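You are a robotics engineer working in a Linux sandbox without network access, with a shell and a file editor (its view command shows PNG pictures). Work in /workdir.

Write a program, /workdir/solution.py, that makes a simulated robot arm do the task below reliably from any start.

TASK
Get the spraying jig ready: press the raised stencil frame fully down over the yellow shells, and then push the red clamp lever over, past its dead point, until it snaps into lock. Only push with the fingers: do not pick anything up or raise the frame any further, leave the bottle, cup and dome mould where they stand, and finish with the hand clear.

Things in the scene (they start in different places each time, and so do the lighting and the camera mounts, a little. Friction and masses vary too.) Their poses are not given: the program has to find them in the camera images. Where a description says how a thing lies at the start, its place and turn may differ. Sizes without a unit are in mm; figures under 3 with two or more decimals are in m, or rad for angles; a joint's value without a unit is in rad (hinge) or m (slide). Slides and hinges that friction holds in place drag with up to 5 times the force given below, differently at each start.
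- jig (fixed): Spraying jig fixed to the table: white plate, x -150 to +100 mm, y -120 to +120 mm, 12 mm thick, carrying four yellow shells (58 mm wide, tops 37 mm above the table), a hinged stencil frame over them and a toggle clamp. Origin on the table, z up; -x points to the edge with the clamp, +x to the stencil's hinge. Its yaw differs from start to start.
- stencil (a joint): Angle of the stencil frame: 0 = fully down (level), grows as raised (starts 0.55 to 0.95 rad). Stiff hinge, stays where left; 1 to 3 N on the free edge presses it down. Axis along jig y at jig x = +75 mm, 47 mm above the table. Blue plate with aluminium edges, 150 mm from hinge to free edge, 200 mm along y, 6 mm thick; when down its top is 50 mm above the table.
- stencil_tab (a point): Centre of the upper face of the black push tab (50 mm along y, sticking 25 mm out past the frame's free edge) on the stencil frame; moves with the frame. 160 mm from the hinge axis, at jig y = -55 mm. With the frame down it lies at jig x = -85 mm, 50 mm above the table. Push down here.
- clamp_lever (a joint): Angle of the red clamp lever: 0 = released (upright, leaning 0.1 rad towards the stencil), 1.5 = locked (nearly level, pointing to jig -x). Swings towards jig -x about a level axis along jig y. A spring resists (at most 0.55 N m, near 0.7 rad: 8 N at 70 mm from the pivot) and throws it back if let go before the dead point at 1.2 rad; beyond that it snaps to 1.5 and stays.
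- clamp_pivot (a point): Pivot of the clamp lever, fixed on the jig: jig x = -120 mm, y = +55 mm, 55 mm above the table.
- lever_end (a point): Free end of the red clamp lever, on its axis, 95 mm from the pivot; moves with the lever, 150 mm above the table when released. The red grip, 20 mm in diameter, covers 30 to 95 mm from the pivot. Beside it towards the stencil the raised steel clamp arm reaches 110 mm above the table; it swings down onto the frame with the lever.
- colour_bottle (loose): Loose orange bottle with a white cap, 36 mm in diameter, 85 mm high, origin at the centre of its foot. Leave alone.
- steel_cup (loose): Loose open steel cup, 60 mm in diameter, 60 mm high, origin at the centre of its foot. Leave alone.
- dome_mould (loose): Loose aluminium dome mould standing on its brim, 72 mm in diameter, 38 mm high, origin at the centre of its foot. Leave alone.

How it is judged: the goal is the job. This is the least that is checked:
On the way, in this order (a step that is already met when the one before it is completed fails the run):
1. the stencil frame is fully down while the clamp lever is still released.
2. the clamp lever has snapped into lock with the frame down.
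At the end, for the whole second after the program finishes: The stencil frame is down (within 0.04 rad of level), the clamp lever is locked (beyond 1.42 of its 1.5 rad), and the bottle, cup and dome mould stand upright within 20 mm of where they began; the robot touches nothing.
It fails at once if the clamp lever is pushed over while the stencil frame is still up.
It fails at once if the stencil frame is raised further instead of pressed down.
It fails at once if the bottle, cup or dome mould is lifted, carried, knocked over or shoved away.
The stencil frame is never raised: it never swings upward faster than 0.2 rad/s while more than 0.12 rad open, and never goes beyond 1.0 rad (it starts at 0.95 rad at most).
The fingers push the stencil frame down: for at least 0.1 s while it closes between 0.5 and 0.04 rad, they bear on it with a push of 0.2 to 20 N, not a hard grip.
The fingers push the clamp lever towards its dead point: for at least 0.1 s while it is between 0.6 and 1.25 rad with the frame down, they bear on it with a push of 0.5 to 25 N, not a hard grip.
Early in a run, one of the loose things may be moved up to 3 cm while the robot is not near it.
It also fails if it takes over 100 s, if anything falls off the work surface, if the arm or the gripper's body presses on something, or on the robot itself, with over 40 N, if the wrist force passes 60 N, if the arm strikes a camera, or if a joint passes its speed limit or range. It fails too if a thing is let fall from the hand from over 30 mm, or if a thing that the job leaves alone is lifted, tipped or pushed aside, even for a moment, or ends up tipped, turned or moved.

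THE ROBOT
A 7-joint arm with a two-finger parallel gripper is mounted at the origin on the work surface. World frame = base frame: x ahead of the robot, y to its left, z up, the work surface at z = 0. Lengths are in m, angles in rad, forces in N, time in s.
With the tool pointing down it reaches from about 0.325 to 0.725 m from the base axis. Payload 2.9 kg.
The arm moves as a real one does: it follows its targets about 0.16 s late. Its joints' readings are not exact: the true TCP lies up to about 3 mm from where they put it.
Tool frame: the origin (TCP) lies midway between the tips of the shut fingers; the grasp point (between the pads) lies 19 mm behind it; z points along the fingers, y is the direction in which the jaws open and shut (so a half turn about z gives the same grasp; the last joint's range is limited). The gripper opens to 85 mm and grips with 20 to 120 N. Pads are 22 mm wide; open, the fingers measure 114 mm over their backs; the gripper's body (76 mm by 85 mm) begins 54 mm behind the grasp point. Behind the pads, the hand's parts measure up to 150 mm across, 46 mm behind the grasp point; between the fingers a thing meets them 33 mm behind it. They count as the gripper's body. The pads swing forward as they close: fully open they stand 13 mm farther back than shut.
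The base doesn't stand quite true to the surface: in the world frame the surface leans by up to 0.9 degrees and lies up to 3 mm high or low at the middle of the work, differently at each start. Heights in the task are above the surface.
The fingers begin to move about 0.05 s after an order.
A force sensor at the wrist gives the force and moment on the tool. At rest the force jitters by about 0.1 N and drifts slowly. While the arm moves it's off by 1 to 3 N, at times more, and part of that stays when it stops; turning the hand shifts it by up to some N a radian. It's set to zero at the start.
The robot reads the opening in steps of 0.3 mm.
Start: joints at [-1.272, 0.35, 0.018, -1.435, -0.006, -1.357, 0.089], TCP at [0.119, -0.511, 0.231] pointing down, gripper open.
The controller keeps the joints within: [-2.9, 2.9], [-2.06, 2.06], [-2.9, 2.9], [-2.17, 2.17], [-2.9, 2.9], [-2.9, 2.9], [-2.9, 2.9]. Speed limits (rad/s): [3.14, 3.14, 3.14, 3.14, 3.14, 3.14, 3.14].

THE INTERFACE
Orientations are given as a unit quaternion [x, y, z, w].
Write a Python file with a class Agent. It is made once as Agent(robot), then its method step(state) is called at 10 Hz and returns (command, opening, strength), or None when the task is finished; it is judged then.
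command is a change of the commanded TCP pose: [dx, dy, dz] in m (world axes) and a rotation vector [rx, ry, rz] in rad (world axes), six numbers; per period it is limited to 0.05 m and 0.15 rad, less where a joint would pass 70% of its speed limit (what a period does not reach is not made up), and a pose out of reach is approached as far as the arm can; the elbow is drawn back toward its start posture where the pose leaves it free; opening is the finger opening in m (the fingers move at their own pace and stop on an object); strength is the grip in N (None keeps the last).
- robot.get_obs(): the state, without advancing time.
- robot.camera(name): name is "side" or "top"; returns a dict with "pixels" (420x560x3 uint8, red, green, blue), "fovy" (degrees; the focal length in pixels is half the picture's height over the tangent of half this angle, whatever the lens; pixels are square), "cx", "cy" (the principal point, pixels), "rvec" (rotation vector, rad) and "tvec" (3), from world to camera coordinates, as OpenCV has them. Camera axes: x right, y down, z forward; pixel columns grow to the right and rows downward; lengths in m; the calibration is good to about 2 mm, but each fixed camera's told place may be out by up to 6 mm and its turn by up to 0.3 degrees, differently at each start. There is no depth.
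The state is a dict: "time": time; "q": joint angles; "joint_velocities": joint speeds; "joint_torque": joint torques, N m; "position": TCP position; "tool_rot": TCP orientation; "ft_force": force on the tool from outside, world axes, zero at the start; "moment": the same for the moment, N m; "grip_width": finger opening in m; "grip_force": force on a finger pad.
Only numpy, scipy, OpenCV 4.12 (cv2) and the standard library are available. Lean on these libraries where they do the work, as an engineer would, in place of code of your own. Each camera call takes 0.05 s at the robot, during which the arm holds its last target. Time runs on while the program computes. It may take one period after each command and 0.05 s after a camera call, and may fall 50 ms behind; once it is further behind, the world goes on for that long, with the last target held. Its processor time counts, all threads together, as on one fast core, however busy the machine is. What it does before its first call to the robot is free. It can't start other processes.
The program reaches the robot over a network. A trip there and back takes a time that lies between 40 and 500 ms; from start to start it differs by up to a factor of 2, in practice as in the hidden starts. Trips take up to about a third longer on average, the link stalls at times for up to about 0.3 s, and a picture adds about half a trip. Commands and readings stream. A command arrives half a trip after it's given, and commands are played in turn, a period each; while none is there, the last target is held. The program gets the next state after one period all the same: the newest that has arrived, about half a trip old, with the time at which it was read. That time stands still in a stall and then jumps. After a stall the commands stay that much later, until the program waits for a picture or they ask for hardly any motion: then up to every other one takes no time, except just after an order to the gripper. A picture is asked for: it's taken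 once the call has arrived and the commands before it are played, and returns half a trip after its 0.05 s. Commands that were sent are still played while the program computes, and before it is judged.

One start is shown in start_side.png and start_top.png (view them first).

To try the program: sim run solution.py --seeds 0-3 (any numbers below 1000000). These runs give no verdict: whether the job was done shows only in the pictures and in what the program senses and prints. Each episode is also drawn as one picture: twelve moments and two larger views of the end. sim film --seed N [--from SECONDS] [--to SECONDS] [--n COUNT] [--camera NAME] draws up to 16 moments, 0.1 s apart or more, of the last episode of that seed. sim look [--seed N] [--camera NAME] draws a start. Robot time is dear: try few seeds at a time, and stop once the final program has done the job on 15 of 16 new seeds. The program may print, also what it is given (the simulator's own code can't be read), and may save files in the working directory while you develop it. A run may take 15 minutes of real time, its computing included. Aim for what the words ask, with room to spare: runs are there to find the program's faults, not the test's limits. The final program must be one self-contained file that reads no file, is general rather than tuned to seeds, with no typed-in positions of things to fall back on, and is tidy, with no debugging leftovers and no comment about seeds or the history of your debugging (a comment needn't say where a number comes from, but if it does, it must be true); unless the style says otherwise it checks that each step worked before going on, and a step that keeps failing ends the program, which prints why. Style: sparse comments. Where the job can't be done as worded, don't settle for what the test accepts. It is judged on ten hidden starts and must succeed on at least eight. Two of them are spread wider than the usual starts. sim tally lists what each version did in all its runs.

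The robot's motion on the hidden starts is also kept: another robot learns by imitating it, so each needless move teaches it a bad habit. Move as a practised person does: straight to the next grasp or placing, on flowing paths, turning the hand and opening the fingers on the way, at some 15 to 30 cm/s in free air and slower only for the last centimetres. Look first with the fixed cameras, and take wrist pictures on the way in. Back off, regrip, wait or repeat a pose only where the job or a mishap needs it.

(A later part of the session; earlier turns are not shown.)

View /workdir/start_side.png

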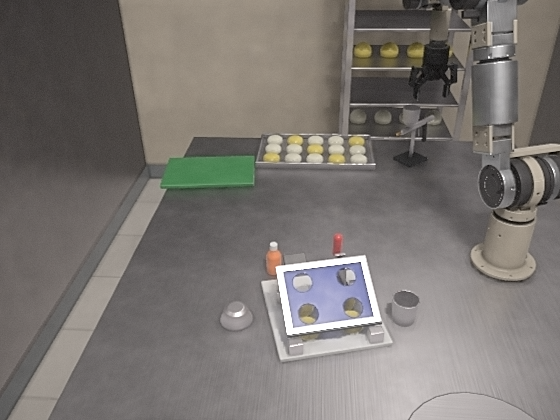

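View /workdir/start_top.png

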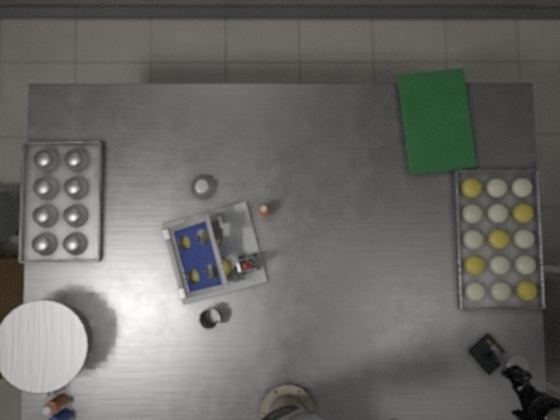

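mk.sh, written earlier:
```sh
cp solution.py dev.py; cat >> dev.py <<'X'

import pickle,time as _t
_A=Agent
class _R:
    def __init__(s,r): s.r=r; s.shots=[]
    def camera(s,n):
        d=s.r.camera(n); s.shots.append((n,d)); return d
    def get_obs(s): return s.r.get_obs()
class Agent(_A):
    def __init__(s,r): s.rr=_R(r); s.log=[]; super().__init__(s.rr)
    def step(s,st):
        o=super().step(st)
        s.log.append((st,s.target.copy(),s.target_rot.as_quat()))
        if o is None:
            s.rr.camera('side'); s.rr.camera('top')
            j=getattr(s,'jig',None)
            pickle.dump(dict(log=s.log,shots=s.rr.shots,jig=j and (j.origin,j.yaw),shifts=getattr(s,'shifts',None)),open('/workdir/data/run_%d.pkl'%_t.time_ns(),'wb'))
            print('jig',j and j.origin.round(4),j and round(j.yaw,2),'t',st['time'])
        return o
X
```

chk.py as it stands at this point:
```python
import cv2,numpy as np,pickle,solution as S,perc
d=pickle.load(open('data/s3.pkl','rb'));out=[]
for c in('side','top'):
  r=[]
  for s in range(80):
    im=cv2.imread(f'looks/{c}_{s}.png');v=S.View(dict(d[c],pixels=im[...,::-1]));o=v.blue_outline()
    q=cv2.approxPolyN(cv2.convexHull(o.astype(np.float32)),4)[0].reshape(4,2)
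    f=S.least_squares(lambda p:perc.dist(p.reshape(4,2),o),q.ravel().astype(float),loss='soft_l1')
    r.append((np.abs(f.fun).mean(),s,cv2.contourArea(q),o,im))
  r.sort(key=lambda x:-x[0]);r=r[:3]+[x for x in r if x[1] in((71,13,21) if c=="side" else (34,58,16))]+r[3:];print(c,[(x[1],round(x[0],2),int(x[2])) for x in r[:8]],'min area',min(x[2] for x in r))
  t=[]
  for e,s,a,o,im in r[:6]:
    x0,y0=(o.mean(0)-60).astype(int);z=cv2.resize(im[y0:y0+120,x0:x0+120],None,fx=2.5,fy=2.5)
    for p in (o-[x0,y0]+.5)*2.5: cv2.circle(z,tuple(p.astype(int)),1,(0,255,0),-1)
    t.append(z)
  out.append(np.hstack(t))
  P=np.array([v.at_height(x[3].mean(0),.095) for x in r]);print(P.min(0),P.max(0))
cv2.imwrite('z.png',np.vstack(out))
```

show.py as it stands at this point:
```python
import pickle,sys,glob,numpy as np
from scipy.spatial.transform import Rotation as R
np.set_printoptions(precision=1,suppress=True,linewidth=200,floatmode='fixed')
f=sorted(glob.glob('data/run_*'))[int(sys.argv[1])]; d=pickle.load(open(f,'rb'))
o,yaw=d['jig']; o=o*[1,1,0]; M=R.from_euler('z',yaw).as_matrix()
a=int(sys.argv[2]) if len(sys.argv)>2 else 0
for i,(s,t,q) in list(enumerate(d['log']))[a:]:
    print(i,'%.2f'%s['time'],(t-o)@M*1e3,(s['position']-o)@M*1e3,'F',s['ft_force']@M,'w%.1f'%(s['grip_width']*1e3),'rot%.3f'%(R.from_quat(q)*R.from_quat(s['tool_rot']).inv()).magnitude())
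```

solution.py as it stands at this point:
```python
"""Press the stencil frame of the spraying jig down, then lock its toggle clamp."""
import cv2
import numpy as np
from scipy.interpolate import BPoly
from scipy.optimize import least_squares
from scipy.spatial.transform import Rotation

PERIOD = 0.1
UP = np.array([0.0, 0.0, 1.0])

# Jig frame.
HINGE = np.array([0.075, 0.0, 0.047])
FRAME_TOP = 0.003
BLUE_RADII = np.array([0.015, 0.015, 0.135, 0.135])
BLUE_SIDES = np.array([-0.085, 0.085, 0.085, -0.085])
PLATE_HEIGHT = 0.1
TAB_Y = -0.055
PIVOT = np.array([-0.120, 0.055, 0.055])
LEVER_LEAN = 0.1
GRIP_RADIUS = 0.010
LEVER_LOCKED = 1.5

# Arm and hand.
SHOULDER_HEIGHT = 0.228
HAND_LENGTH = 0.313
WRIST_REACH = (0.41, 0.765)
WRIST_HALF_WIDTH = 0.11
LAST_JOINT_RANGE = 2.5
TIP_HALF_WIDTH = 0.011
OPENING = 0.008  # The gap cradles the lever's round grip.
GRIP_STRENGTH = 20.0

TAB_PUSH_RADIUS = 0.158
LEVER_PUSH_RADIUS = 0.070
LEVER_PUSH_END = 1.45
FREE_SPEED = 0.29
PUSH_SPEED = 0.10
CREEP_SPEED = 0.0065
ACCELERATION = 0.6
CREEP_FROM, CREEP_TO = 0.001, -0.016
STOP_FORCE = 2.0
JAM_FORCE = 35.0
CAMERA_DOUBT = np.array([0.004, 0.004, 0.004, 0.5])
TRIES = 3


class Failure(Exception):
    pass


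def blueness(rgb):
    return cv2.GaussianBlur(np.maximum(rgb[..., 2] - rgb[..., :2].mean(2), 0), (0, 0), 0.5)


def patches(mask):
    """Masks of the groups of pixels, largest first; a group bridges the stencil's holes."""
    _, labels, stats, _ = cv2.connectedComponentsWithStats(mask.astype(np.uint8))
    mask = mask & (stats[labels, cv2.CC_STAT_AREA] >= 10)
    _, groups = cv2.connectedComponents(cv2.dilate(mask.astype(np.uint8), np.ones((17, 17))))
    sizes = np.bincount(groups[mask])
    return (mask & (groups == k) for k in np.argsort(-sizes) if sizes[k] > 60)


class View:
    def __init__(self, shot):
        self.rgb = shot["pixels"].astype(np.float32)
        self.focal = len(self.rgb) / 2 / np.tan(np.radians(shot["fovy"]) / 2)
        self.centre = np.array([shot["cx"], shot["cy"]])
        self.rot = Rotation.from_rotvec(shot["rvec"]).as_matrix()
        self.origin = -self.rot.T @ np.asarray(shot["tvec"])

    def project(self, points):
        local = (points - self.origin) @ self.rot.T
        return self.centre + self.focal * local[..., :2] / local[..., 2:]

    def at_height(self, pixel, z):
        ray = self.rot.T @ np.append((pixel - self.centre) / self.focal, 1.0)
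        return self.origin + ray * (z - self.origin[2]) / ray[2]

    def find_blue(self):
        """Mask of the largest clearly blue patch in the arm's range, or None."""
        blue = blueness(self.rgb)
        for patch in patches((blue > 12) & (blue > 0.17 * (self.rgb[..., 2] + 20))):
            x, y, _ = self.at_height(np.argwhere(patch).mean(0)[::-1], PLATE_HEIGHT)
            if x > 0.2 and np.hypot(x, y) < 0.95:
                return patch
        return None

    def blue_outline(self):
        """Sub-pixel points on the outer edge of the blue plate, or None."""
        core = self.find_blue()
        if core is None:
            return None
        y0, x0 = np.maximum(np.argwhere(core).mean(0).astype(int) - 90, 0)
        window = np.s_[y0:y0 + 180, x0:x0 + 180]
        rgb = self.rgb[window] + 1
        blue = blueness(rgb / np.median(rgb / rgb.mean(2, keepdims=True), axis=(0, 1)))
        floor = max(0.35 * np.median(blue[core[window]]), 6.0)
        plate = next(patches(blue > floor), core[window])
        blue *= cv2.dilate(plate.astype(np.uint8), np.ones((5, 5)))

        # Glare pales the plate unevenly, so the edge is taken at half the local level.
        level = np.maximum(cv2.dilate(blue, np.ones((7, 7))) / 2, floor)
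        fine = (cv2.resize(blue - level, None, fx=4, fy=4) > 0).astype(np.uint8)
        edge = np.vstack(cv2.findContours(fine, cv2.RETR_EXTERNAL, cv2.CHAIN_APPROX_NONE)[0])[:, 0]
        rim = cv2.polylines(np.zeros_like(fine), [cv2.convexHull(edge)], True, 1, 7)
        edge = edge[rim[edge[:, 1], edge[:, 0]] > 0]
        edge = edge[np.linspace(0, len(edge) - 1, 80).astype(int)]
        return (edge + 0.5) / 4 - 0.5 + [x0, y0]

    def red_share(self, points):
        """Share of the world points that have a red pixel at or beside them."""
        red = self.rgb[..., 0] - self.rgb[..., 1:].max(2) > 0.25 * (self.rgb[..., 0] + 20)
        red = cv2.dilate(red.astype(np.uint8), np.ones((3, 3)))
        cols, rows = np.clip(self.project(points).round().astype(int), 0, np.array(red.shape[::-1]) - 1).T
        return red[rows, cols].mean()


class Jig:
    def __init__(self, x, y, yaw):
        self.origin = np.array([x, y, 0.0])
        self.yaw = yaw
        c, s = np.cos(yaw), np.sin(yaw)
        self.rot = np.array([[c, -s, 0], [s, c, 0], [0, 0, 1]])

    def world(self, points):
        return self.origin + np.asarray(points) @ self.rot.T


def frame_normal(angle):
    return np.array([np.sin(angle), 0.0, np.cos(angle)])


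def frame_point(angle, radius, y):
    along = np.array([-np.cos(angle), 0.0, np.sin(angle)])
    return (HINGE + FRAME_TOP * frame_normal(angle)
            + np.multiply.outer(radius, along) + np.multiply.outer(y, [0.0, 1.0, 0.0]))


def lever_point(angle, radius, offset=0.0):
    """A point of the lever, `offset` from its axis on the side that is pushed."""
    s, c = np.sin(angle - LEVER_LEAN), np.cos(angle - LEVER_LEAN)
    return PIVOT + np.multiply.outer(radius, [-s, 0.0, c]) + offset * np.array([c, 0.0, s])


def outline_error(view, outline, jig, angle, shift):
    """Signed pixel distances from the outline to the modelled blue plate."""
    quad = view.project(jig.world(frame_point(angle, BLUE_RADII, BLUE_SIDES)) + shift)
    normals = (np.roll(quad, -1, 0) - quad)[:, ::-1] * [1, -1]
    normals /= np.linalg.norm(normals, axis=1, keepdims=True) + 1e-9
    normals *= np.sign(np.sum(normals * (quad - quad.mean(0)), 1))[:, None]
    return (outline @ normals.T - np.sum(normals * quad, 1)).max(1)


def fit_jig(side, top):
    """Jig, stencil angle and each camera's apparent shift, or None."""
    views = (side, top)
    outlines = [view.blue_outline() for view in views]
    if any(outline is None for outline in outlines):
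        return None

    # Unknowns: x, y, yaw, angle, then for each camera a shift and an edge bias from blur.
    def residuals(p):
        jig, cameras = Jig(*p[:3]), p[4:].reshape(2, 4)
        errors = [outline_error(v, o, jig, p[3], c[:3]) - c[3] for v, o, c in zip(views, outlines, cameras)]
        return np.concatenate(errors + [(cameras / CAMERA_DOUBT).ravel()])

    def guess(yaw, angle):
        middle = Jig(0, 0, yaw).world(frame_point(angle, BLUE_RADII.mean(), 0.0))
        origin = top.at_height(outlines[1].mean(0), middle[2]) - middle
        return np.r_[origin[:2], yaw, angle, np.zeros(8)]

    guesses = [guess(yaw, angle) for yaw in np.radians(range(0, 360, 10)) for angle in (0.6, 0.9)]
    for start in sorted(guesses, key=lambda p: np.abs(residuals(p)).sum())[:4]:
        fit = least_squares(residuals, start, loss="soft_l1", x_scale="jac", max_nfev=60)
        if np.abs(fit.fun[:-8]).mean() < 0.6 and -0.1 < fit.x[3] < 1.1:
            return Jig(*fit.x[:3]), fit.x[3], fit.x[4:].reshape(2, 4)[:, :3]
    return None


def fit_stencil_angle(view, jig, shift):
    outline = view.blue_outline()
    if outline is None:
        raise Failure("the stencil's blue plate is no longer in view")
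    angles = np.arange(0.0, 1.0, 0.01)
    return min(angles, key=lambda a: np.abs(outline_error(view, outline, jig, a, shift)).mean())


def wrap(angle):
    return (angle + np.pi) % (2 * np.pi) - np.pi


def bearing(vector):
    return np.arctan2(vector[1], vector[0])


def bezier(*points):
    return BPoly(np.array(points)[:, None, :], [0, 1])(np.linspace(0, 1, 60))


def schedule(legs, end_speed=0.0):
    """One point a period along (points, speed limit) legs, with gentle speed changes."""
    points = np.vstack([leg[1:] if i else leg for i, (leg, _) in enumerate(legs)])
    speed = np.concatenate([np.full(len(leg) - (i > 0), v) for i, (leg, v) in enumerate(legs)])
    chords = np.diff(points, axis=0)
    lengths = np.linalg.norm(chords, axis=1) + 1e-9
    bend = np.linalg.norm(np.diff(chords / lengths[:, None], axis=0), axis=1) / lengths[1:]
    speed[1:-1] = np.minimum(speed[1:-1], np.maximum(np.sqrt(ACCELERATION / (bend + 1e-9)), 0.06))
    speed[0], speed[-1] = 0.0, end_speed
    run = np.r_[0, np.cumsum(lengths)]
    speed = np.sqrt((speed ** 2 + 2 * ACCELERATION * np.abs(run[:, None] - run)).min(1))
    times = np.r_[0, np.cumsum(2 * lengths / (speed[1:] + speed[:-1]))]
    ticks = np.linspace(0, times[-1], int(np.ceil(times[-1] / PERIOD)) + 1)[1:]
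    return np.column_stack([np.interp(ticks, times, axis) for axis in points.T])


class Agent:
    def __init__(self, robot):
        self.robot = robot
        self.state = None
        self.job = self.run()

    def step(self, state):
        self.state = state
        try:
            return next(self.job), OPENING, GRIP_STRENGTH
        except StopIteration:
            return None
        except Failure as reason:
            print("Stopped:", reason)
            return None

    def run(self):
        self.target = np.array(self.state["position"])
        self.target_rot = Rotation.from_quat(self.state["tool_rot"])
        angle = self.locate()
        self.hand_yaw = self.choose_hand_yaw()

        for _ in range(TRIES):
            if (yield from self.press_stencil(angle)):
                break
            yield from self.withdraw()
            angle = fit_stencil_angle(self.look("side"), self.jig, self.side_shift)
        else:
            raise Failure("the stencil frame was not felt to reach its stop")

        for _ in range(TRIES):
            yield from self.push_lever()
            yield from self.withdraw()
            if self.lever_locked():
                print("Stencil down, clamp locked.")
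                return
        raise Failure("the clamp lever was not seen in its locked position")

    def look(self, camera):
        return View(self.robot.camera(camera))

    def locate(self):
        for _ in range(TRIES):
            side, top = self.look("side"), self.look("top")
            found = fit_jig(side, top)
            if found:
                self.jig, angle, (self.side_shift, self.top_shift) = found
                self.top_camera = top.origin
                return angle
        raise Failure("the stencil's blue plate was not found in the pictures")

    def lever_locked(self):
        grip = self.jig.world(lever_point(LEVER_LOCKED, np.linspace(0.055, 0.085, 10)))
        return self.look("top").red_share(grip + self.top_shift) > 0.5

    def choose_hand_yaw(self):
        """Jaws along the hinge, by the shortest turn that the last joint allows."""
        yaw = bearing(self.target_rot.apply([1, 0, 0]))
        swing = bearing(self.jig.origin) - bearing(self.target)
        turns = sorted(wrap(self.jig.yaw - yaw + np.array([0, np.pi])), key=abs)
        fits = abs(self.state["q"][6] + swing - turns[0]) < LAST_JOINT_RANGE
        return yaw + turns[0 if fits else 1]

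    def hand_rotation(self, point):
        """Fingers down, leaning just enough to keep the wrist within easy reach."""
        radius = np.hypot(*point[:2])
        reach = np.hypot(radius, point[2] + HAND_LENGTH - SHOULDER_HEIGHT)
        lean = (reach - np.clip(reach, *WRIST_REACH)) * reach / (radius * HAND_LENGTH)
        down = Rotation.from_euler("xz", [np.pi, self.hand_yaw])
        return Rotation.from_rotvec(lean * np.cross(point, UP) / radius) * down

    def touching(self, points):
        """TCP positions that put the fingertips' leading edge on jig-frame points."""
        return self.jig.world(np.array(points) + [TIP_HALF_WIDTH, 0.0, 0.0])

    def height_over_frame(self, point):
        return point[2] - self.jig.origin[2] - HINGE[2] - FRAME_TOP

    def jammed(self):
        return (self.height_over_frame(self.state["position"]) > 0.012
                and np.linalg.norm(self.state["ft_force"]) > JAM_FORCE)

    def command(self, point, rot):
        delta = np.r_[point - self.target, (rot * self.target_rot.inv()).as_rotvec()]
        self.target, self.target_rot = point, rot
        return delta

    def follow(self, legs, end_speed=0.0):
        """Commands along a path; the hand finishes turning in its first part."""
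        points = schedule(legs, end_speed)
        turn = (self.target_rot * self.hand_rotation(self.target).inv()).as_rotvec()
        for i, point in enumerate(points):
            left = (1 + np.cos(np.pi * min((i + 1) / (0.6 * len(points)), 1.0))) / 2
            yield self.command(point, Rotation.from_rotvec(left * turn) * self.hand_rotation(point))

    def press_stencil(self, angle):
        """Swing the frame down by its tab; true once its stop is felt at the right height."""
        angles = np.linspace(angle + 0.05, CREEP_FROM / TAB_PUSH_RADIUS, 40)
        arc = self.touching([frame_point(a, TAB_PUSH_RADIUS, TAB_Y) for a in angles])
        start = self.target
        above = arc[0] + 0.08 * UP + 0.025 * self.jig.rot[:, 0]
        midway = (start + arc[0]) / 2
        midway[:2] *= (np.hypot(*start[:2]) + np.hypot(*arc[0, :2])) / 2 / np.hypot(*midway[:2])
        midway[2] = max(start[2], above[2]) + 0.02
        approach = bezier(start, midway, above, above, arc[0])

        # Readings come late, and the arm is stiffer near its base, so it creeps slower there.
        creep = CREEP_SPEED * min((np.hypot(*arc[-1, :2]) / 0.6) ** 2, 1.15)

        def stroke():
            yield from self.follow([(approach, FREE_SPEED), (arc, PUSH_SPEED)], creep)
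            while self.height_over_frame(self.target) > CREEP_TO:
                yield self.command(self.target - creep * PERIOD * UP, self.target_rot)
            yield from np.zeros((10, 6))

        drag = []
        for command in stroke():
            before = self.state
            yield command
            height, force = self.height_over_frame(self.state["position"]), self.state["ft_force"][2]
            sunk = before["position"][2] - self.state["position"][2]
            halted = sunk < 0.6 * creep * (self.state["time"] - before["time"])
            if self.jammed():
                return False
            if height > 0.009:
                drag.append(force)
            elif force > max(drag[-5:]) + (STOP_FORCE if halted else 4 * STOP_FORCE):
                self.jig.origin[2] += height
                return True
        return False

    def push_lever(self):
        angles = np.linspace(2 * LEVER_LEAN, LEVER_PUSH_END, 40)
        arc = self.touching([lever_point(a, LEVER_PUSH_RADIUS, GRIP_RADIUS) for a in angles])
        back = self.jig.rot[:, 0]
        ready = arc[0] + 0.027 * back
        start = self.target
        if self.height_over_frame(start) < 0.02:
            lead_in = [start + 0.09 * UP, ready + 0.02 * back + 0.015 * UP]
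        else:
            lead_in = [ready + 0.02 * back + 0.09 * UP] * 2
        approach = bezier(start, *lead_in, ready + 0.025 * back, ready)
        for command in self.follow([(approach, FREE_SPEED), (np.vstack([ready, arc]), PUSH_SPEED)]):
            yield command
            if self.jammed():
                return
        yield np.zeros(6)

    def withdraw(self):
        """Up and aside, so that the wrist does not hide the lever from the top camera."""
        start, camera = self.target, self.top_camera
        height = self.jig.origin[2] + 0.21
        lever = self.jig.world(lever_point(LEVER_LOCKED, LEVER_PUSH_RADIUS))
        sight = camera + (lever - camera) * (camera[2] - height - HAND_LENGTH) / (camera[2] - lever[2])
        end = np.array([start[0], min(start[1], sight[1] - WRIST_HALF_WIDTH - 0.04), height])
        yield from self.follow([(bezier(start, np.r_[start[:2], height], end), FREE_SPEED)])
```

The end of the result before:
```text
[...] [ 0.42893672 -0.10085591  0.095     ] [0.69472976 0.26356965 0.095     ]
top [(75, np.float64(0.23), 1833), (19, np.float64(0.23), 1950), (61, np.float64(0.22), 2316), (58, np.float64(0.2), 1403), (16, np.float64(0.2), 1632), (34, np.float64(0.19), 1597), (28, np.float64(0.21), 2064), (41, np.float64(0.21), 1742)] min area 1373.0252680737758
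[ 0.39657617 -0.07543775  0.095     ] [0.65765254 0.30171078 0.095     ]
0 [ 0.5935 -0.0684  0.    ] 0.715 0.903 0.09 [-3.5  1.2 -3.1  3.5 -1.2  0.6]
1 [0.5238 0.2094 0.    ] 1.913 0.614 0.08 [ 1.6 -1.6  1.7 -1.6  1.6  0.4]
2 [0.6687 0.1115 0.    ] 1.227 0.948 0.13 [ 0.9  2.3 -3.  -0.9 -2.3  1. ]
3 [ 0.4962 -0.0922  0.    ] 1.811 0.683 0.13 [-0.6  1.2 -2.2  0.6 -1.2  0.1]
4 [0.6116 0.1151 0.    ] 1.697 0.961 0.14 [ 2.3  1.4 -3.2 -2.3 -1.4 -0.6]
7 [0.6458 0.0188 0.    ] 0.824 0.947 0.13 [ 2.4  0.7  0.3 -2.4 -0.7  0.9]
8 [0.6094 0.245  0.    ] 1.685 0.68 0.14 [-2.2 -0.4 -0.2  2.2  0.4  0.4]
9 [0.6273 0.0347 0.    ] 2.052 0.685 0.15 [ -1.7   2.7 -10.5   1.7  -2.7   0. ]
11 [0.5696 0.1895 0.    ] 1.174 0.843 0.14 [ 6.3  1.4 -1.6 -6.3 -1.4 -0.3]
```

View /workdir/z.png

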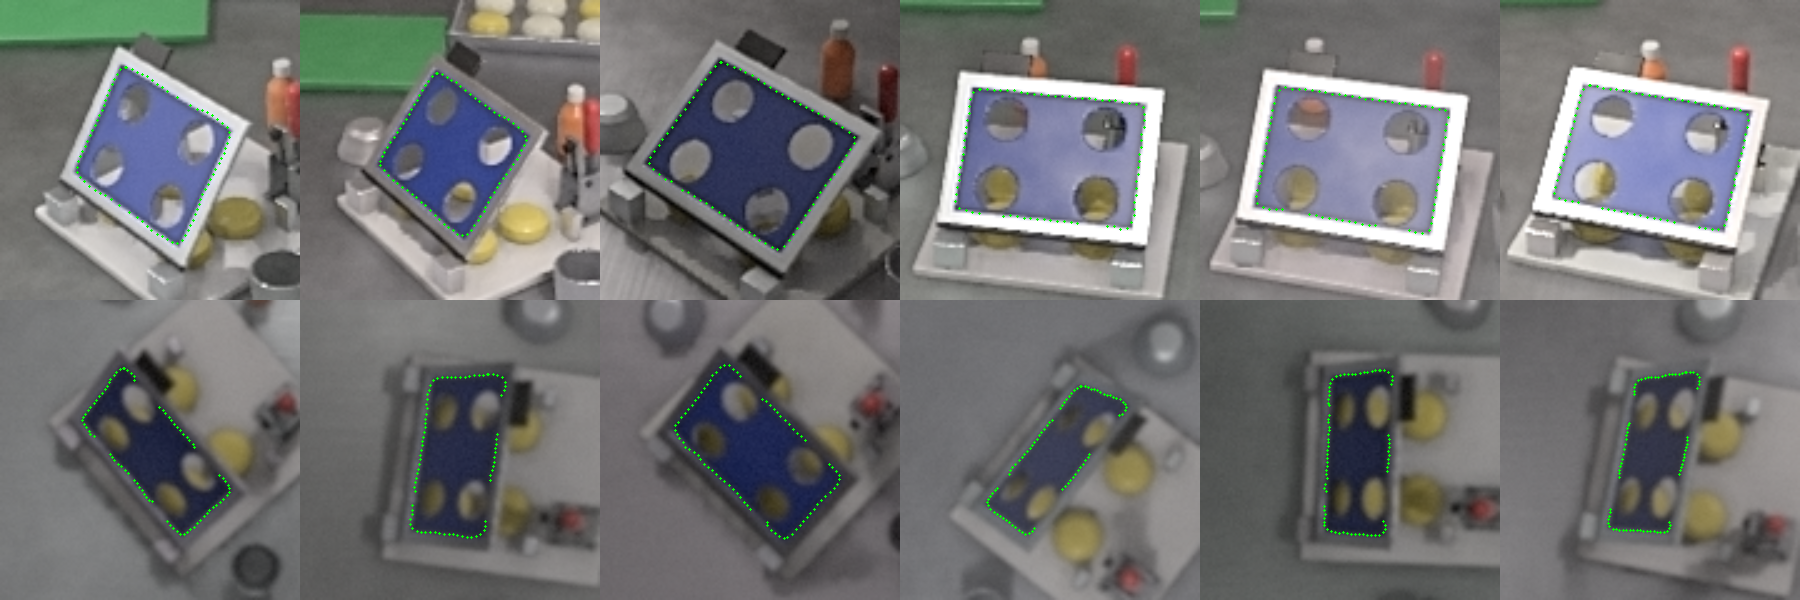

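```bash
cd /workdir; python3 - <<'E'
s=open('solution.py').read()
s=s.replace("        if np.abs(fit.fun[:-8]).mean() < 0.6 and -0.1 < fit.x[3] < 1.1:","        misfit = np.median(np.abs(fit.fun[:-8]).reshape(2, -1), axis=1).max()\n        if misfit < 0.6 and 0.3 < fit.x[3] < 1.1:")
open('solution.py','w').write(s)
import cv2,numpy as np,pickle,solution as S
d=pickle.load(open('data/s3.pkl','rb'))
S.CAMERA_DOUBT=np.array([.02,.02,.02,.5]);r=[]
for s in range(80):
    f=S.fit_jig(*[S.View(dict(d[c],pixels=cv2.imread(f'looks/{c}_{s}.png')[...,::-1])) for c in('side','top')])
    if not f: print('fail',s);continue
    j=f[0];r.append((s,j.yaw,f[1],np.hypot(*j.world([-.175,.055,0])[:2]),np.hypot(*j.world([0,-.055,0])[:2]),S.bearing(j.origin)-j.yaw))
r=np.array(r);np.set_printoptions(precision=2,suppress=True)
for k in(1,3,4,5):print(r[r[:,k].argsort()][[0,1,-2,-1]])
E
cat > summ.py <<'E'
import pickle,sys,glob,numpy as np,cv2,solution as S
from scipy.spatial.transform import Rotation as R
tiles=[]
for f in sorted(glob.glob('data/run_*'))[-int(sys.argv[1]):]:
    d=pickle.load(open(f,'rb'));o,yaw=d['jig'];M=R.from_euler('z',yaw).as_matrix()
    P=np.array([(s['position']-o)@M for s,_,_ in d['log']]);F=np.array([s['ft_force']@M for s,_,_ in d['log']]);n=np.linalg.norm(F,axis=1);Q=np.array([s['q'] for s,_,_ in d['log']])
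    tab=(P[:,1]<-.04)&(P[:,1]>-.07)&(P[:,2]>.06)&(P[:,2]<.11)&(n>2)&(np.arange(len(P))<P[:,2].argmin()); lev=(P[:,1]>.04)&(P[:,1]<.07)&(P[:,0]<-.085)&(P[:,0]>-.2)&(P[:,2]<.135)
    e=P[lev][P[lev][:,2].argmin()]-[.011,0,0]-S.PIVOT; a=np.arctan2(-e[0],e[2])+np.arcsin(.01/np.hypot(e[0],e[2]))+.1
    j=S.Jig(o[0],o[1],yaw);j.origin=o*[1,1,0]
    ang=S.fit_stencil_angle(S.View(d['shots'][-1][1]),j,d['shifts'][0])
    print('dz%5.1f drag%5.1f stop%5.1f leverF%5.1f Fy%5.1f reach%.2f air%4.1f endangle%.2f q7 %.2f q4 %.2f..%.2f shots%d'%(o[2]*1e3,np.median(n[tab]),n.max(),n[lev].max(),F[lev][n[lev].argmax(),1],a,n[P[:,2]>.2].max(),ang,abs(Q[:,6]).max(),Q[:,3].min(),Q[:,3].max(),len(d['shots'])))
    t=[]
    for k in(1,-2,0,-1):
        v=S.View(d['shots'][k][1]);c=v.project(j.world([-.04,0,.04])).astype(int);w=80 if k in(1,-2) else 110
        t.append(cv2.resize(cv2.getRectSubPix(d['shots'][k][1]['pixels'][...,::-1].copy(),(2*w,2*w),(float(c[0]),float(c[1]))),(240,240)))
    tiles.append(np.hstack(t))
if len(tiles)%2: tiles.append(tiles[0]*0)
cv2.imwrite('z.png',np.vstack([np.hstack(tiles[i:i+2]) for i in range(0,len(tiles),2)]))
E
```

```text
[[ 0.    0.73  0.89  0.42  0.62 -0.82]
 [ 7.    0.83  0.99  0.48  0.67 -0.79]
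 [26.    2.3   0.77  0.68  0.66 -2.09]
 [61.    2.42  0.58  0.52  0.52 -1.95]]
[[72.    1.18  0.88  0.38  0.56 -0.95]
 [47.    1.02  0.68  0.38  0.58 -0.75]
 [43.    2.24  0.71  0.67  0.63 -2.25]
 [26.    2.3   0.77  0.68  0.66 -2.09]]
[[22.    1.88  0.75  0.47  0.5  -1.82]
 [20.    1.73  0.87  0.45  0.52 -1.58]
 [38.    1.84  0.73  0.67  0.71 -1.79]
 [34.    1.42  0.93  0.59  0.72 -1.35]]
[[43.    2.24  0.71  0.67  0.63 -2.25]
 [44.    2.15  0.87  0.57  0.52 -2.22]
 [47.    1.02  0.68  0.38  0.58 -0.75]
 [28.    0.94  0.62  0.39  0.59 -0.64]]
```

```bash
cd /workdir; sh mk.sh; for s in 28 34 61 71; do sim run dev.py --seeds $s; done; python3 summ.py 4
```

View /workdir/z.png

```text
seed 28: ran (13.25 s)
  peaks (forces smoothed over 0.04 s; joint_speed as a share of its limit): {'wrist_N': 22.47, 'joint_speed': 0.22}
  printed:
    Stencil down, clamp locked.
    jig [0.5477 0.1631 0.0013] 0.95 t 10.4667
seed 28 drawn, picture: /workdir/pics/film_13_28.png
1 run
seed 34: ran (15.06 s)
  peaks (forces smoothed over 0.04 s; joint_speed as a share of its limit): {'wrist_N': 20.31, 'joint_speed': 0.25}
  printed:
    Stencil down, clamp locked.
    jig [ 0.6638  0.0273 -0.0052] 1.4 t 12.05
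seed 34 drawn, picture: /workdir/pics/film_14_34.png
1 run
seed 61: ran (14.75 s)
  peaks (forces smoothed over 0.04 s; joint_speed as a share of its limit): {'wrist_N': 20.27, 'joint_speed': 0.37}
  printed:
    Stencil down, clamp locked.
    jig [ 0.435   0.2025 -0.004 ] 2.38 t 12.175
seed 61 drawn, picture: /workdir/pics/film_15_61.png
1 run
seed 71: ran (14.02 s)
  peaks (forces smoothed over 0.04 s; joint_speed as a share of its limit): {'wrist_N': 21.51, 'joint_speed': 0.36}
  printed:
    Stencil down, clamp locked.
    jig [ 0.4964  0.0441 -0.0035] 1.39 t 11.3667
seed 71 drawn, picture: /workdir/pics/film_16_71.png
1 run
dz  1.3 drag  5.8 stop 22.2 leverF 11.9 Fy  2.4 reach1.41 air 1.8 endangle0.00 q7 0.94 q4 -2.01..-1.42 shots4
dz -5.2 drag  2.4 stop 19.7 leverF 10.4 Fy  0.6 reach1.38 air 1.8 endangle0.00 q7 1.92 q4 -1.48..-0.74 shots4
dz -4.0 drag  6.2 stop 20.5 leverF 11.8 Fy -0.2 reach1.36 air 2.0 endangle0.00 q7 1.40 q4 -1.80..-1.44 shots4
dz -3.5 drag  4.5 stop 20.7 leverF  8.4 Fy  0.6 reach1.39 air 2.0 endangle0.00 q7 1.96 q4 -1.94..-1.43 shots4
```

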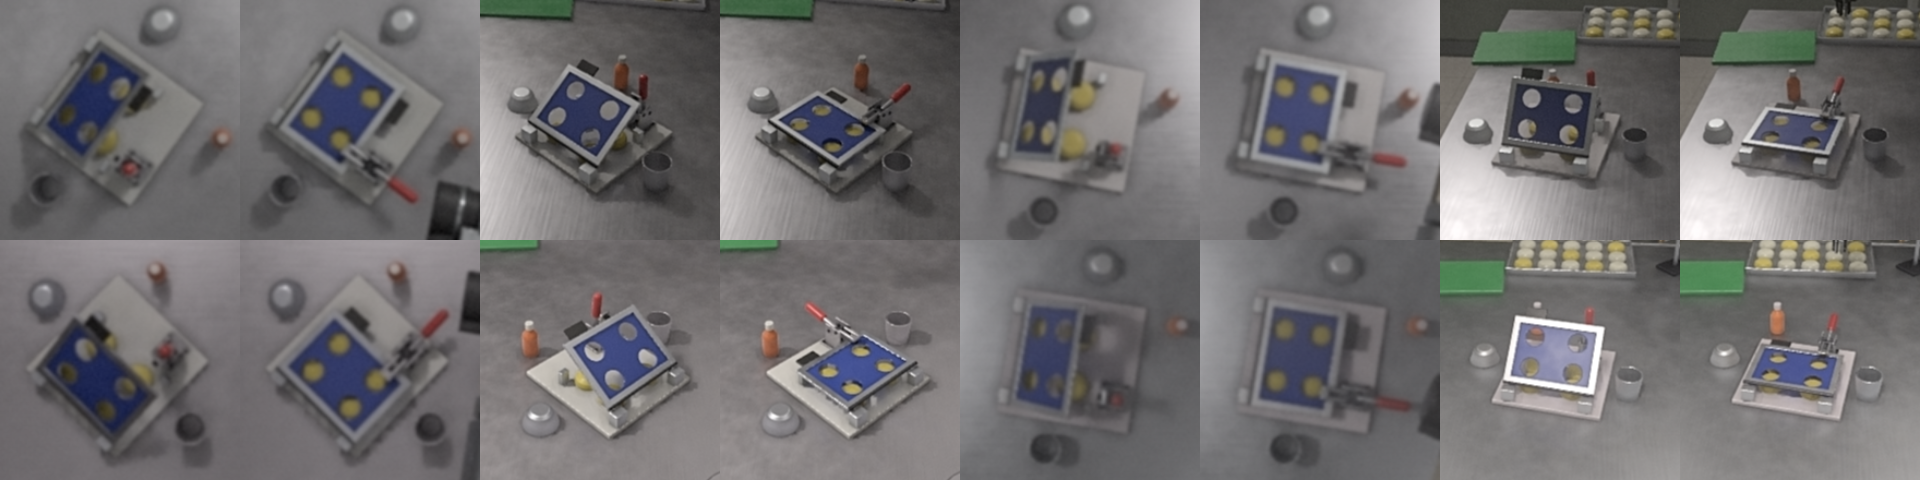

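```bash
cd /workdir; python3 - <<'E'
s=open('solution.py').read()
s=s.replace("> 0.25 * (self.rgb[..., 0] + 20)","> 0.17 * (self.rgb[..., 0] + 20)")
s=s.replace("CREEP_FROM, CREEP_TO = 0.001, -0.016","CREEP_DEPTH = 0.018").replace("CREEP_FROM / TAB_PUSH_RADIUS","0.0").replace("> CREEP_TO","> -CREEP_DEPTH")
open('solution.py','w').write(s)
E
sh mk.sh; cp dev.py fault.py; cat >> fault.py <<'E'
_B=Agent
class Agent(_B):
    n=m=0
    def press_stencil(s,a):
        s.n+=1; print('press',a)
        if s.n==1:
            s.jig.origin[2]+=.035
            ok=yield from super().press_stencil(a-.2)
            s.jig.origin[2]-=.035; print('first',ok); return ok
        return (yield from super().press_stencil(a))
    def push_lever(s):
        global LEVER_PUSH_END
        s.m+=1; LEVER_PUSH_END=0.5 if s.m==1 else 1.45; print('lever',s.m)
        yield from super().push_lever()
E
sim run fault.py --seeds 5; cat solution.py
```

```text
seed 5: ran (27.55 s, 0.06 s of it while the program computed)
  peaks (forces smoothed over 0.04 s; joint_speed as a share of its limit): {'wrist_N': 31.91, 'joint_speed': 0.24}
  printed:
    press 0.7151763836121657
    first False
    press 0.1
    lever 1
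    lever 2
    Stencil down, clamp locked.
    jig [ 0.5162  0.0768 -0.0024] 1.61 t 24.1417
seed 5 drawn, picture: /workdir/pics/film_17_5.png
1 run
"""Press the stencil frame of the spraying jig down, then lock its toggle clamp."""
import cv2
import numpy as np
from scipy.interpolate import BPoly
from scipy.optimize import least_squares
from scipy.spatial.transform import Rotation

PERIOD = 0.1
UP = np.array([0.0, 0.0, 1.0])

# Jig frame.
HINGE = np.array([0.075, 0.0, 0.047])
FRAME_TOP = 0.003
BLUE_RADII = np.array([0.015, 0.015, 0.135, 0.135])
BLUE_SIDES = np.array([-0.085, 0.085, 0.085, -0.085])
PLATE_HEIGHT = 0.1
TAB_Y = -0.055
PIVOT = np.array([-0.120, 0.055, 0.055])
LEVER_LEAN = 0.1
GRIP_RADIUS = 0.010
LEVER_LOCKED = 1.5

# Arm and hand.
SHOULDER_HEIGHT = 0.228
HAND_LENGTH = 0.313
WRIST_REACH = (0.41, 0.765)
WRIST_HALF_WIDTH = 0.11
LAST_JOINT_RANGE = 2.5
TIP_HALF_WIDTH = 0.011
OPENING = 0.008  # The gap cradles the lever's round grip.
GRIP_STRENGTH = 20.0

TAB_PUSH_RADIUS = 0.158
LEVER_PUSH_RADIUS = 0.070
LEVER_PUSH_END = 1.45
FREE_SPEED = 0.29
PUSH_SPEED = 0.10
CREEP_SPEED = 0.0065
ACCELERATION = 0.6
CREEP_DEPTH = 0.018
STOP_FORCE = 2.0
JAM_FORCE = 35.0
CAMERA_DOUBT = np.array([0.004, 0.004, 0.004, 0.5])
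TRIES = 3


class Failure(Exception):
    pass


def blueness(rgb):
    return cv2.GaussianBlur(np.maximum(rgb[..., 2] - rgb[..., :2].mean(2), 0), (0, 0), 0.5)


def patches(mask):
    """Masks of the groups of pixels, largest first; a group bridges the stencil's holes."""
    _, labels, stats, _ = cv2.connectedComponentsWithStats(mask.astype(np.uint8))
    mask = mask & (stats[labels, cv2.CC_STAT_AREA] >= 10)
    _, groups = cv2.connectedComponents(cv2.dilate(mask.astype(np.uint8), np.ones((17, 17))))
    sizes = np.bincount(groups[mask])
    return (mask & (groups == k) for k in np.argsort(-sizes) if sizes[k] > 60)


class View:
    def __init__(self, shot):
        self.rgb = shot["pixels"].astype(np.float32)
        self.focal = len(self.rgb) / 2 / np.tan(np.radians(shot["fovy"]) / 2)
        self.centre = np.array([shot["cx"], shot["cy"]])
        self.rot = Rotation.from_rotvec(shot["rvec"]).as_matrix()
        self.origin = -self.rot.T @ np.asarray(shot["tvec"])

    def project(self, points):
        local = (points - self.origin) @ self.rot.T
        return self.centre + self.focal * local[..., :2] / local[..., 2:]

    def at_height(self, pixel, z):
        ray = self.rot.T @ np.append((pixel - self.centre) / self.focal, 1.0)
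        return self.origin + ray * (z - self.origin[2]) / ray[2]

    def find_blue(self):
        """Mask of the largest clearly blue patch in the arm's range, or None."""
        blue = blueness(self.rgb)
        for patch in patches((blue > 12) & (blue > 0.17 * (self.rgb[..., 2] + 20))):
            x, y, _ = self.at_height(np.argwhere(patch).mean(0)[::-1], PLATE_HEIGHT)
            if x > 0.2 and np.hypot(x, y) < 0.95:
                return patch
        return None

    def blue_outline(self):
        """Sub-pixel points on the outer edge of the blue plate, or None."""
        core = self.find_blue()
        if core is None:
            return None
        y0, x0 = np.maximum(np.argwhere(core).mean(0).astype(int) - 90, 0)
        window = np.s_[y0:y0 + 180, x0:x0 + 180]
        rgb = self.rgb[window] + 1
        blue = blueness(rgb / np.median(rgb / rgb.mean(2, keepdims=True), axis=(0, 1)))
        floor = max(0.35 * np.median(blue[core[window]]), 6.0)
        plate = next(patches(blue > floor), core[window])
        blue *= cv2.dilate(plate.astype(np.uint8), np.ones((5, 5)))

        # Glare pales the plate unevenly, so the edge is taken at half the local level.
        level = np.maximum(cv2.dilate(blue, np.ones((7, 7))) / 2, floor)
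        fine = (cv2.resize(blue - level, None, fx=4, fy=4) > 0).astype(np.uint8)
        edge = np.vstack(cv2.findContours(fine, cv2.RETR_EXTERNAL, cv2.CHAIN_APPROX_NONE)[0])[:, 0]
        rim = cv2.polylines(np.zeros_like(fine), [cv2.convexHull(edge)], True, 1, 7)
        edge = edge[rim[edge[:, 1], edge[:, 0]] > 0]
        edge = edge[np.linspace(0, len(edge) - 1, 80).astype(int)]
        return (edge + 0.5) / 4 - 0.5 + [x0, y0]

    def red_share(self, points):
        """Share of the world points that have a red pixel at or beside them."""
        red = self.rgb[..., 0] - self.rgb[..., 1:].max(2) > 0.17 * (self.rgb[..., 0] + 20)
        red = cv2.dilate(red.astype(np.uint8), np.ones((3, 3)))
        cols, rows = np.clip(self.project(points).round().astype(int), 0, np.array(red.shape[::-1]) - 1).T
        return red[rows, cols].mean()


class Jig:
    def __init__(self, x, y, yaw):
        self.origin = np.array([x, y, 0.0])
        self.yaw = yaw
        c, s = np.cos(yaw), np.sin(yaw)
        self.rot = np.array([[c, -s, 0], [s, c, 0], [0, 0, 1]])

    def world(self, points):
        return self.origin + np.asarray(points) @ self.rot.T


def frame_normal(angle):
    return np.array([np.sin(angle), 0.0, np.cos(angle)])


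def frame_point(angle, radius, y):
    along = np.array([-np.cos(angle), 0.0, np.sin(angle)])
    return (HINGE + FRAME_TOP * frame_normal(angle)
            + np.multiply.outer(radius, along) + np.multiply.outer(y, [0.0, 1.0, 0.0]))


def lever_point(angle, radius, offset=0.0):
    """A point of the lever, `offset` from its axis on the side that is pushed."""
    s, c = np.sin(angle - LEVER_LEAN), np.cos(angle - LEVER_LEAN)
    return PIVOT + np.multiply.outer(radius, [-s, 0.0, c]) + offset * np.array([c, 0.0, s])


def outline_error(view, outline, jig, angle, shift):
    """Signed pixel distances from the outline to the modelled blue plate."""
    quad = view.project(jig.world(frame_point(angle, BLUE_RADII, BLUE_SIDES)) + shift)
    normals = (np.roll(quad, -1, 0) - quad)[:, ::-1] * [1, -1]
    normals /= np.linalg.norm(normals, axis=1, keepdims=True) + 1e-9
    normals *= np.sign(np.sum(normals * (quad - quad.mean(0)), 1))[:, None]
    return (outline @ normals.T - np.sum(normals * quad, 1)).max(1)


def fit_jig(side, top):
    """Jig, stencil angle and each camera's apparent shift, or None."""
    views = (side, top)
    outlines = [view.blue_outline() for view in views]
    if any(outline is None for outline in outlines):
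        return None

    # Unknowns: x, y, yaw, angle, then for each camera a shift and an edge bias from blur.
    def residuals(p):
        jig, cameras = Jig(*p[:3]), p[4:].reshape(2, 4)
        errors = [outline_error(v, o, jig, p[3], c[:3]) - c[3] for v, o, c in zip(views, outlines, cameras)]
        return np.concatenate(errors + [(cameras / CAMERA_DOUBT).ravel()])

    def guess(yaw, angle):
        middle = Jig(0, 0, yaw).world(frame_point(angle, BLUE_RADII.mean(), 0.0))
        origin = top.at_height(outlines[1].mean(0), middle[2]) - middle
        return np.r_[origin[:2], yaw, angle, np.zeros(8)]

    guesses = [guess(yaw, angle) for yaw in np.radians(range(0, 360, 10)) for angle in (0.6, 0.9)]
    for start in sorted(guesses, key=lambda p: np.abs(residuals(p)).sum())[:4]:
        fit = least_squares(residuals, start, loss="soft_l1", x_scale="jac", max_nfev=60)
        misfit = np.median(np.abs(fit.fun[:-8]).reshape(2, -1), axis=1).max()
        if misfit < 0.6 and 0.3 < fit.x[3] < 1.1:
            return Jig(*fit.x[:3]), fit.x[3], fit.x[4:].reshape(2, 4)[:, :3]
    return None


def fit_stencil_angle(view, jig, shift):
    outline = view.blue_outline()
    if outline is None:
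        raise Failure("the stencil's blue plate is no longer in view")
    angles = np.arange(0.0, 1.0, 0.01)
    return min(angles, key=lambda a: np.abs(outline_error(view, outline, jig, a, shift)).mean())


def wrap(angle):
    return (angle + np.pi) % (2 * np.pi) - np.pi


def bearing(vector):
    return np.arctan2(vector[1], vector[0])


def bezier(*points):
    return BPoly(np.array(points)[:, None, :], [0, 1])(np.linspace(0, 1, 60))


def schedule(legs, end_speed=0.0):
    """One point a period along (points, speed limit) legs, with gentle speed changes."""
    points = np.vstack([leg[1:] if i else leg for i, (leg, _) in enumerate(legs)])
    speed = np.concatenate([np.full(len(leg) - (i > 0), v) for i, (leg, v) in enumerate(legs)])
    chords = np.diff(points, axis=0)
    lengths = np.linalg.norm(chords, axis=1) + 1e-9
    bend = np.linalg.norm(np.diff(chords / lengths[:, None], axis=0), axis=1) / lengths[1:]
    speed[1:-1] = np.minimum(speed[1:-1], np.maximum(np.sqrt(ACCELERATION / (bend + 1e-9)), 0.06))
    speed[0], speed[-1] = 0.0, end_speed
    run = np.r_[0, np.cumsum(lengths)]
    speed = np.sqrt((speed ** 2 + 2 * ACCELERATION * np.abs(run[:, None] - run)).min(1))
    times = np.r_[0, np.cumsum(2 * lengths / (speed[1:] + speed[:-1]))]
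    ticks = np.linspace(0, times[-1], int(np.ceil(times[-1] / PERIOD)) + 1)[1:]
    return np.column_stack([np.interp(ticks, times, axis) for axis in points.T])


class Agent:
    def __init__(self, robot):
        self.robot = robot
        self.state = None
        self.job = self.run()

    def step(self, state):
        self.state = state
        try:
            return next(self.job), OPENING, GRIP_STRENGTH
        except StopIteration:
            return None
        except Failure as reason:
            print("Stopped:", reason)
            return None

    def run(self):
        self.target = np.array(self.state["position"])
        self.target_rot = Rotation.from_quat(self.state["tool_rot"])
        angle = self.locate()
        self.hand_yaw = self.choose_hand_yaw()

        for _ in range(TRIES):
            if (yield from self.press_stencil(angle)):
                break
            yield from self.withdraw()
            angle = fit_stencil_angle(self.look("side"), self.jig, self.side_shift)
        else:
            raise Failure("the stencil frame was not felt to reach its stop")

        for _ in range(TRIES):
            yield from self.push_lever()
            yield from self.withdraw()
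            if self.lever_locked():
                print("Stencil down, clamp locked.")
                return
        raise Failure("the clamp lever was not seen in its locked position")

    def look(self, camera):
        return View(self.robot.camera(camera))

    def locate(self):
        for _ in range(TRIES):
            side, top = self.look("side"), self.look("top")
            found = fit_jig(side, top)
            if found:
                self.jig, angle, (self.side_shift, self.top_shift) = found
                self.top_camera = top.origin
                return angle
        raise Failure("the stencil's blue plate was not found in the pictures")

    def lever_locked(self):
        grip = self.jig.world(lever_point(LEVER_LOCKED, np.linspace(0.055, 0.085, 10)))
        return self.look("top").red_share(grip + self.top_shift) > 0.5

    def choose_hand_yaw(self):
        """Jaws along the hinge, by the shortest turn that the last joint allows."""
        yaw = bearing(self.target_rot.apply([1, 0, 0]))
        swing = bearing(self.jig.origin) - bearing(self.target)
        turns = sorted(wrap(self.jig.yaw - yaw + np.array([0, np.pi])), key=abs)
        fits = abs(self.state["q"][6] + swing - turns[0]) < LAST_JOINT_RANGE
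        return yaw + turns[0 if fits else 1]

    def hand_rotation(self, point):
        """Fingers down, leaning just enough to keep the wrist within easy reach."""
        radius = np.hypot(*point[:2])
        reach = np.hypot(radius, point[2] + HAND_LENGTH - SHOULDER_HEIGHT)
        lean = (reach - np.clip(reach, *WRIST_REACH)) * reach / (radius * HAND_LENGTH)
        down = Rotation.from_euler("xz", [np.pi, self.hand_yaw])
        return Rotation.from_rotvec(lean * np.cross(point, UP) / radius) * down

    def touching(self, points):
        """TCP positions that put the fingertips' leading edge on jig-frame points."""
        return self.jig.world(np.array(points) + [TIP_HALF_WIDTH, 0.0, 0.0])

    def height_over_frame(self, point):
        return point[2] - self.jig.origin[2] - HINGE[2] - FRAME_TOP

    def jammed(self):
        return (self.height_over_frame(self.state["position"]) > 0.012
                and np.linalg.norm(self.state["ft_force"]) > JAM_FORCE)

    def command(self, point, rot):
        delta = np.r_[point - self.target, (rot * self.target_rot.inv()).as_rotvec()]
        self.target, self.target_rot = point, rot
        return delta

    def follow(self, legs, end_speed=0.0):
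        """Commands along a path; the hand finishes turning in its first part."""
        points = schedule(legs, end_speed)
        turn = (self.target_rot * self.hand_rotation(self.target).inv()).as_rotvec()
        for i, point in enumerate(points):
            left = (1 + np.cos(np.pi * min((i + 1) / (0.6 * len(points)), 1.0))) / 2
            yield self.command(point, Rotation.from_rotvec(left * turn) * self.hand_rotation(point))

    def press_stencil(self, angle):
        """Swing the frame down by its tab; true once its stop is felt at the right height."""
        angles = np.linspace(angle + 0.05, 0.0, 40)
        arc = self.touching([frame_point(a, TAB_PUSH_RADIUS, TAB_Y) for a in angles])
        start = self.target
        above = arc[0] + 0.08 * UP + 0.025 * self.jig.rot[:, 0]
        midway = (start + arc[0]) / 2
        midway[:2] *= (np.hypot(*start[:2]) + np.hypot(*arc[0, :2])) / 2 / np.hypot(*midway[:2])
        midway[2] = max(start[2], above[2]) + 0.02
        approach = bezier(start, midway, above, above, arc[0])

        # Readings come late, and the arm is stiffer near its base, so it creeps slower there.
        creep = CREEP_SPEED * min((np.hypot(*arc[-1, :2]) / 0.6) ** 2, 1.15)

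        def stroke():
            yield from self.follow([(approach, FREE_SPEED), (arc, PUSH_SPEED)], creep)
            while self.height_over_frame(self.target) > -CREEP_DEPTH:
                yield self.command(self.target - creep * PERIOD * UP, self.target_rot)
            yield from np.zeros((10, 6))

        drag = []
        for command in stroke():
            before = self.state
            yield command
            height, force = self.height_over_frame(self.state["position"]), self.state["ft_force"][2]
            sunk = before["position"][2] - self.state["position"][2]
            halted = sunk < 0.6 * creep * (self.state["time"] - before["time"])
            if self.jammed():
                return False
            if height > 0.009:
                drag.append(force)
            elif force > max(drag[-5:]) + (STOP_FORCE if halted else 4 * STOP_FORCE):
                self.jig.origin[2] += height
                return True
        return False

    def push_lever(self):
        angles = np.linspace(2 * LEVER_LEAN, LEVER_PUSH_END, 40)
        arc = self.touching([lever_point(a, LEVER_PUSH_RADIUS, GRIP_RADIUS) for a in angles])
        back = self.jig.rot[:, 0]
        ready = arc[0] + 0.027 * back
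        start = self.target
        if self.height_over_frame(start) < 0.02:
            lead_in = [start + 0.09 * UP, ready + 0.02 * back + 0.015 * UP]
        else:
            lead_in = [ready + 0.02 * back + 0.09 * UP] * 2
        approach = bezier(start, *lead_in, ready + 0.025 * back, ready)
        for command in self.follow([(approach, FREE_SPEED), (np.vstack([ready, arc]), PUSH_SPEED)]):
            yield command
            if self.jammed():
                return
        yield np.zeros(6)

    def withdraw(self):
        """Up and aside, so that the wrist does not hide the lever from the top camera."""
        start, camera = self.target, self.top_camera
        height = self.jig.origin[2] + 0.21
        lever = self.jig.world(lever_point(LEVER_LOCKED, LEVER_PUSH_RADIUS))
        sight = camera + (lever - camera) * (camera[2] - height - HAND_LENGTH) / (camera[2] - lever[2])
        end = np.array([start[0], min(start[1], sight[1] - WRIST_HALF_WIDTH - 0.04), height])
        yield from self.follow([(bezier(start, np.r_[start[:2], height], end), FREE_SPEED)])
```

```bash
cd /workdir; python3 show.py -1 | awk '{l=$0; sub(/.*F \[ */,"",l); sub(/\].*/,"",l); n=split(l,a," "); if (a[1]^2+a[2]^2+a[3]^2>100) print}'; sim film --seed 5 --from 17 --to 24.5 --n 16
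```

```text
134 15.80 [-72.0 -54.9  45.2] [-72.2 -50.1  47.6] F [6.5 0.7 9.7] w8.0 rot0.005
135 15.93 [-71.9 -54.3  52.5] [-72.2 -50.1  47.5] F [ 6.8  0.9 13.1] w8.0 rot0.005
136 16.02 [-71.6 -51.3  66.3] [-72.1 -50.1  47.5] F [ 7.0  1.6 15.9] w8.0 rot0.005
137 16.13 [-70.6 -43.4  84.0] [-72.1 -50.1  47.4] F [ 7.3  2.5 19.3] w8.0 rot0.005
138 16.23 [-68.9 -30.0 100.3] [-72.1 -50.1  47.4] F [ 7.7  3.6 22.4] w8.0 rot0.005
139 16.33 [-66.6 -11.4 113.8] [-72.1 -50.2  47.3] F [ 7.8  4.5 25.5] w8.0 rot0.005
140 16.39 [-64.0  10.8 123.2] [-72.2 -50.2  47.3] F [ 8.0  5.0 27.3] w8.0 rot0.005
141 16.49 [-62.4  30.2 127.1] [-72.1 -50.2  47.2] F [ 8.3  5.9 30.4] w8.0 rot0.005
142 16.59 [-62.6  44.3 127.3] [-72.1 -50.2  47.2] F [ 8.1  5.4 29.8] w8.0 rot0.004
143 16.74 [-65.6  52.1 125.6] [-72.2 -50.0  47.6] F [ 5.9 -1.9  8.0] w8.0 rot0.004
194 22.78 [-175.1   55.0   77.7] [-130.5   61.7  119.1] F [ 5.6 -0.3  9.5] w8.0 rot0.009
195 22.87 [-175.1   55.0   81.1] [-138.1   61.7  116.3] F [ 4.8 -0.1  9.4] w8.0 rot0.009
picture: /workdir/pics/part_0_5.png
```

View /workdir/pics/part_0_5.png

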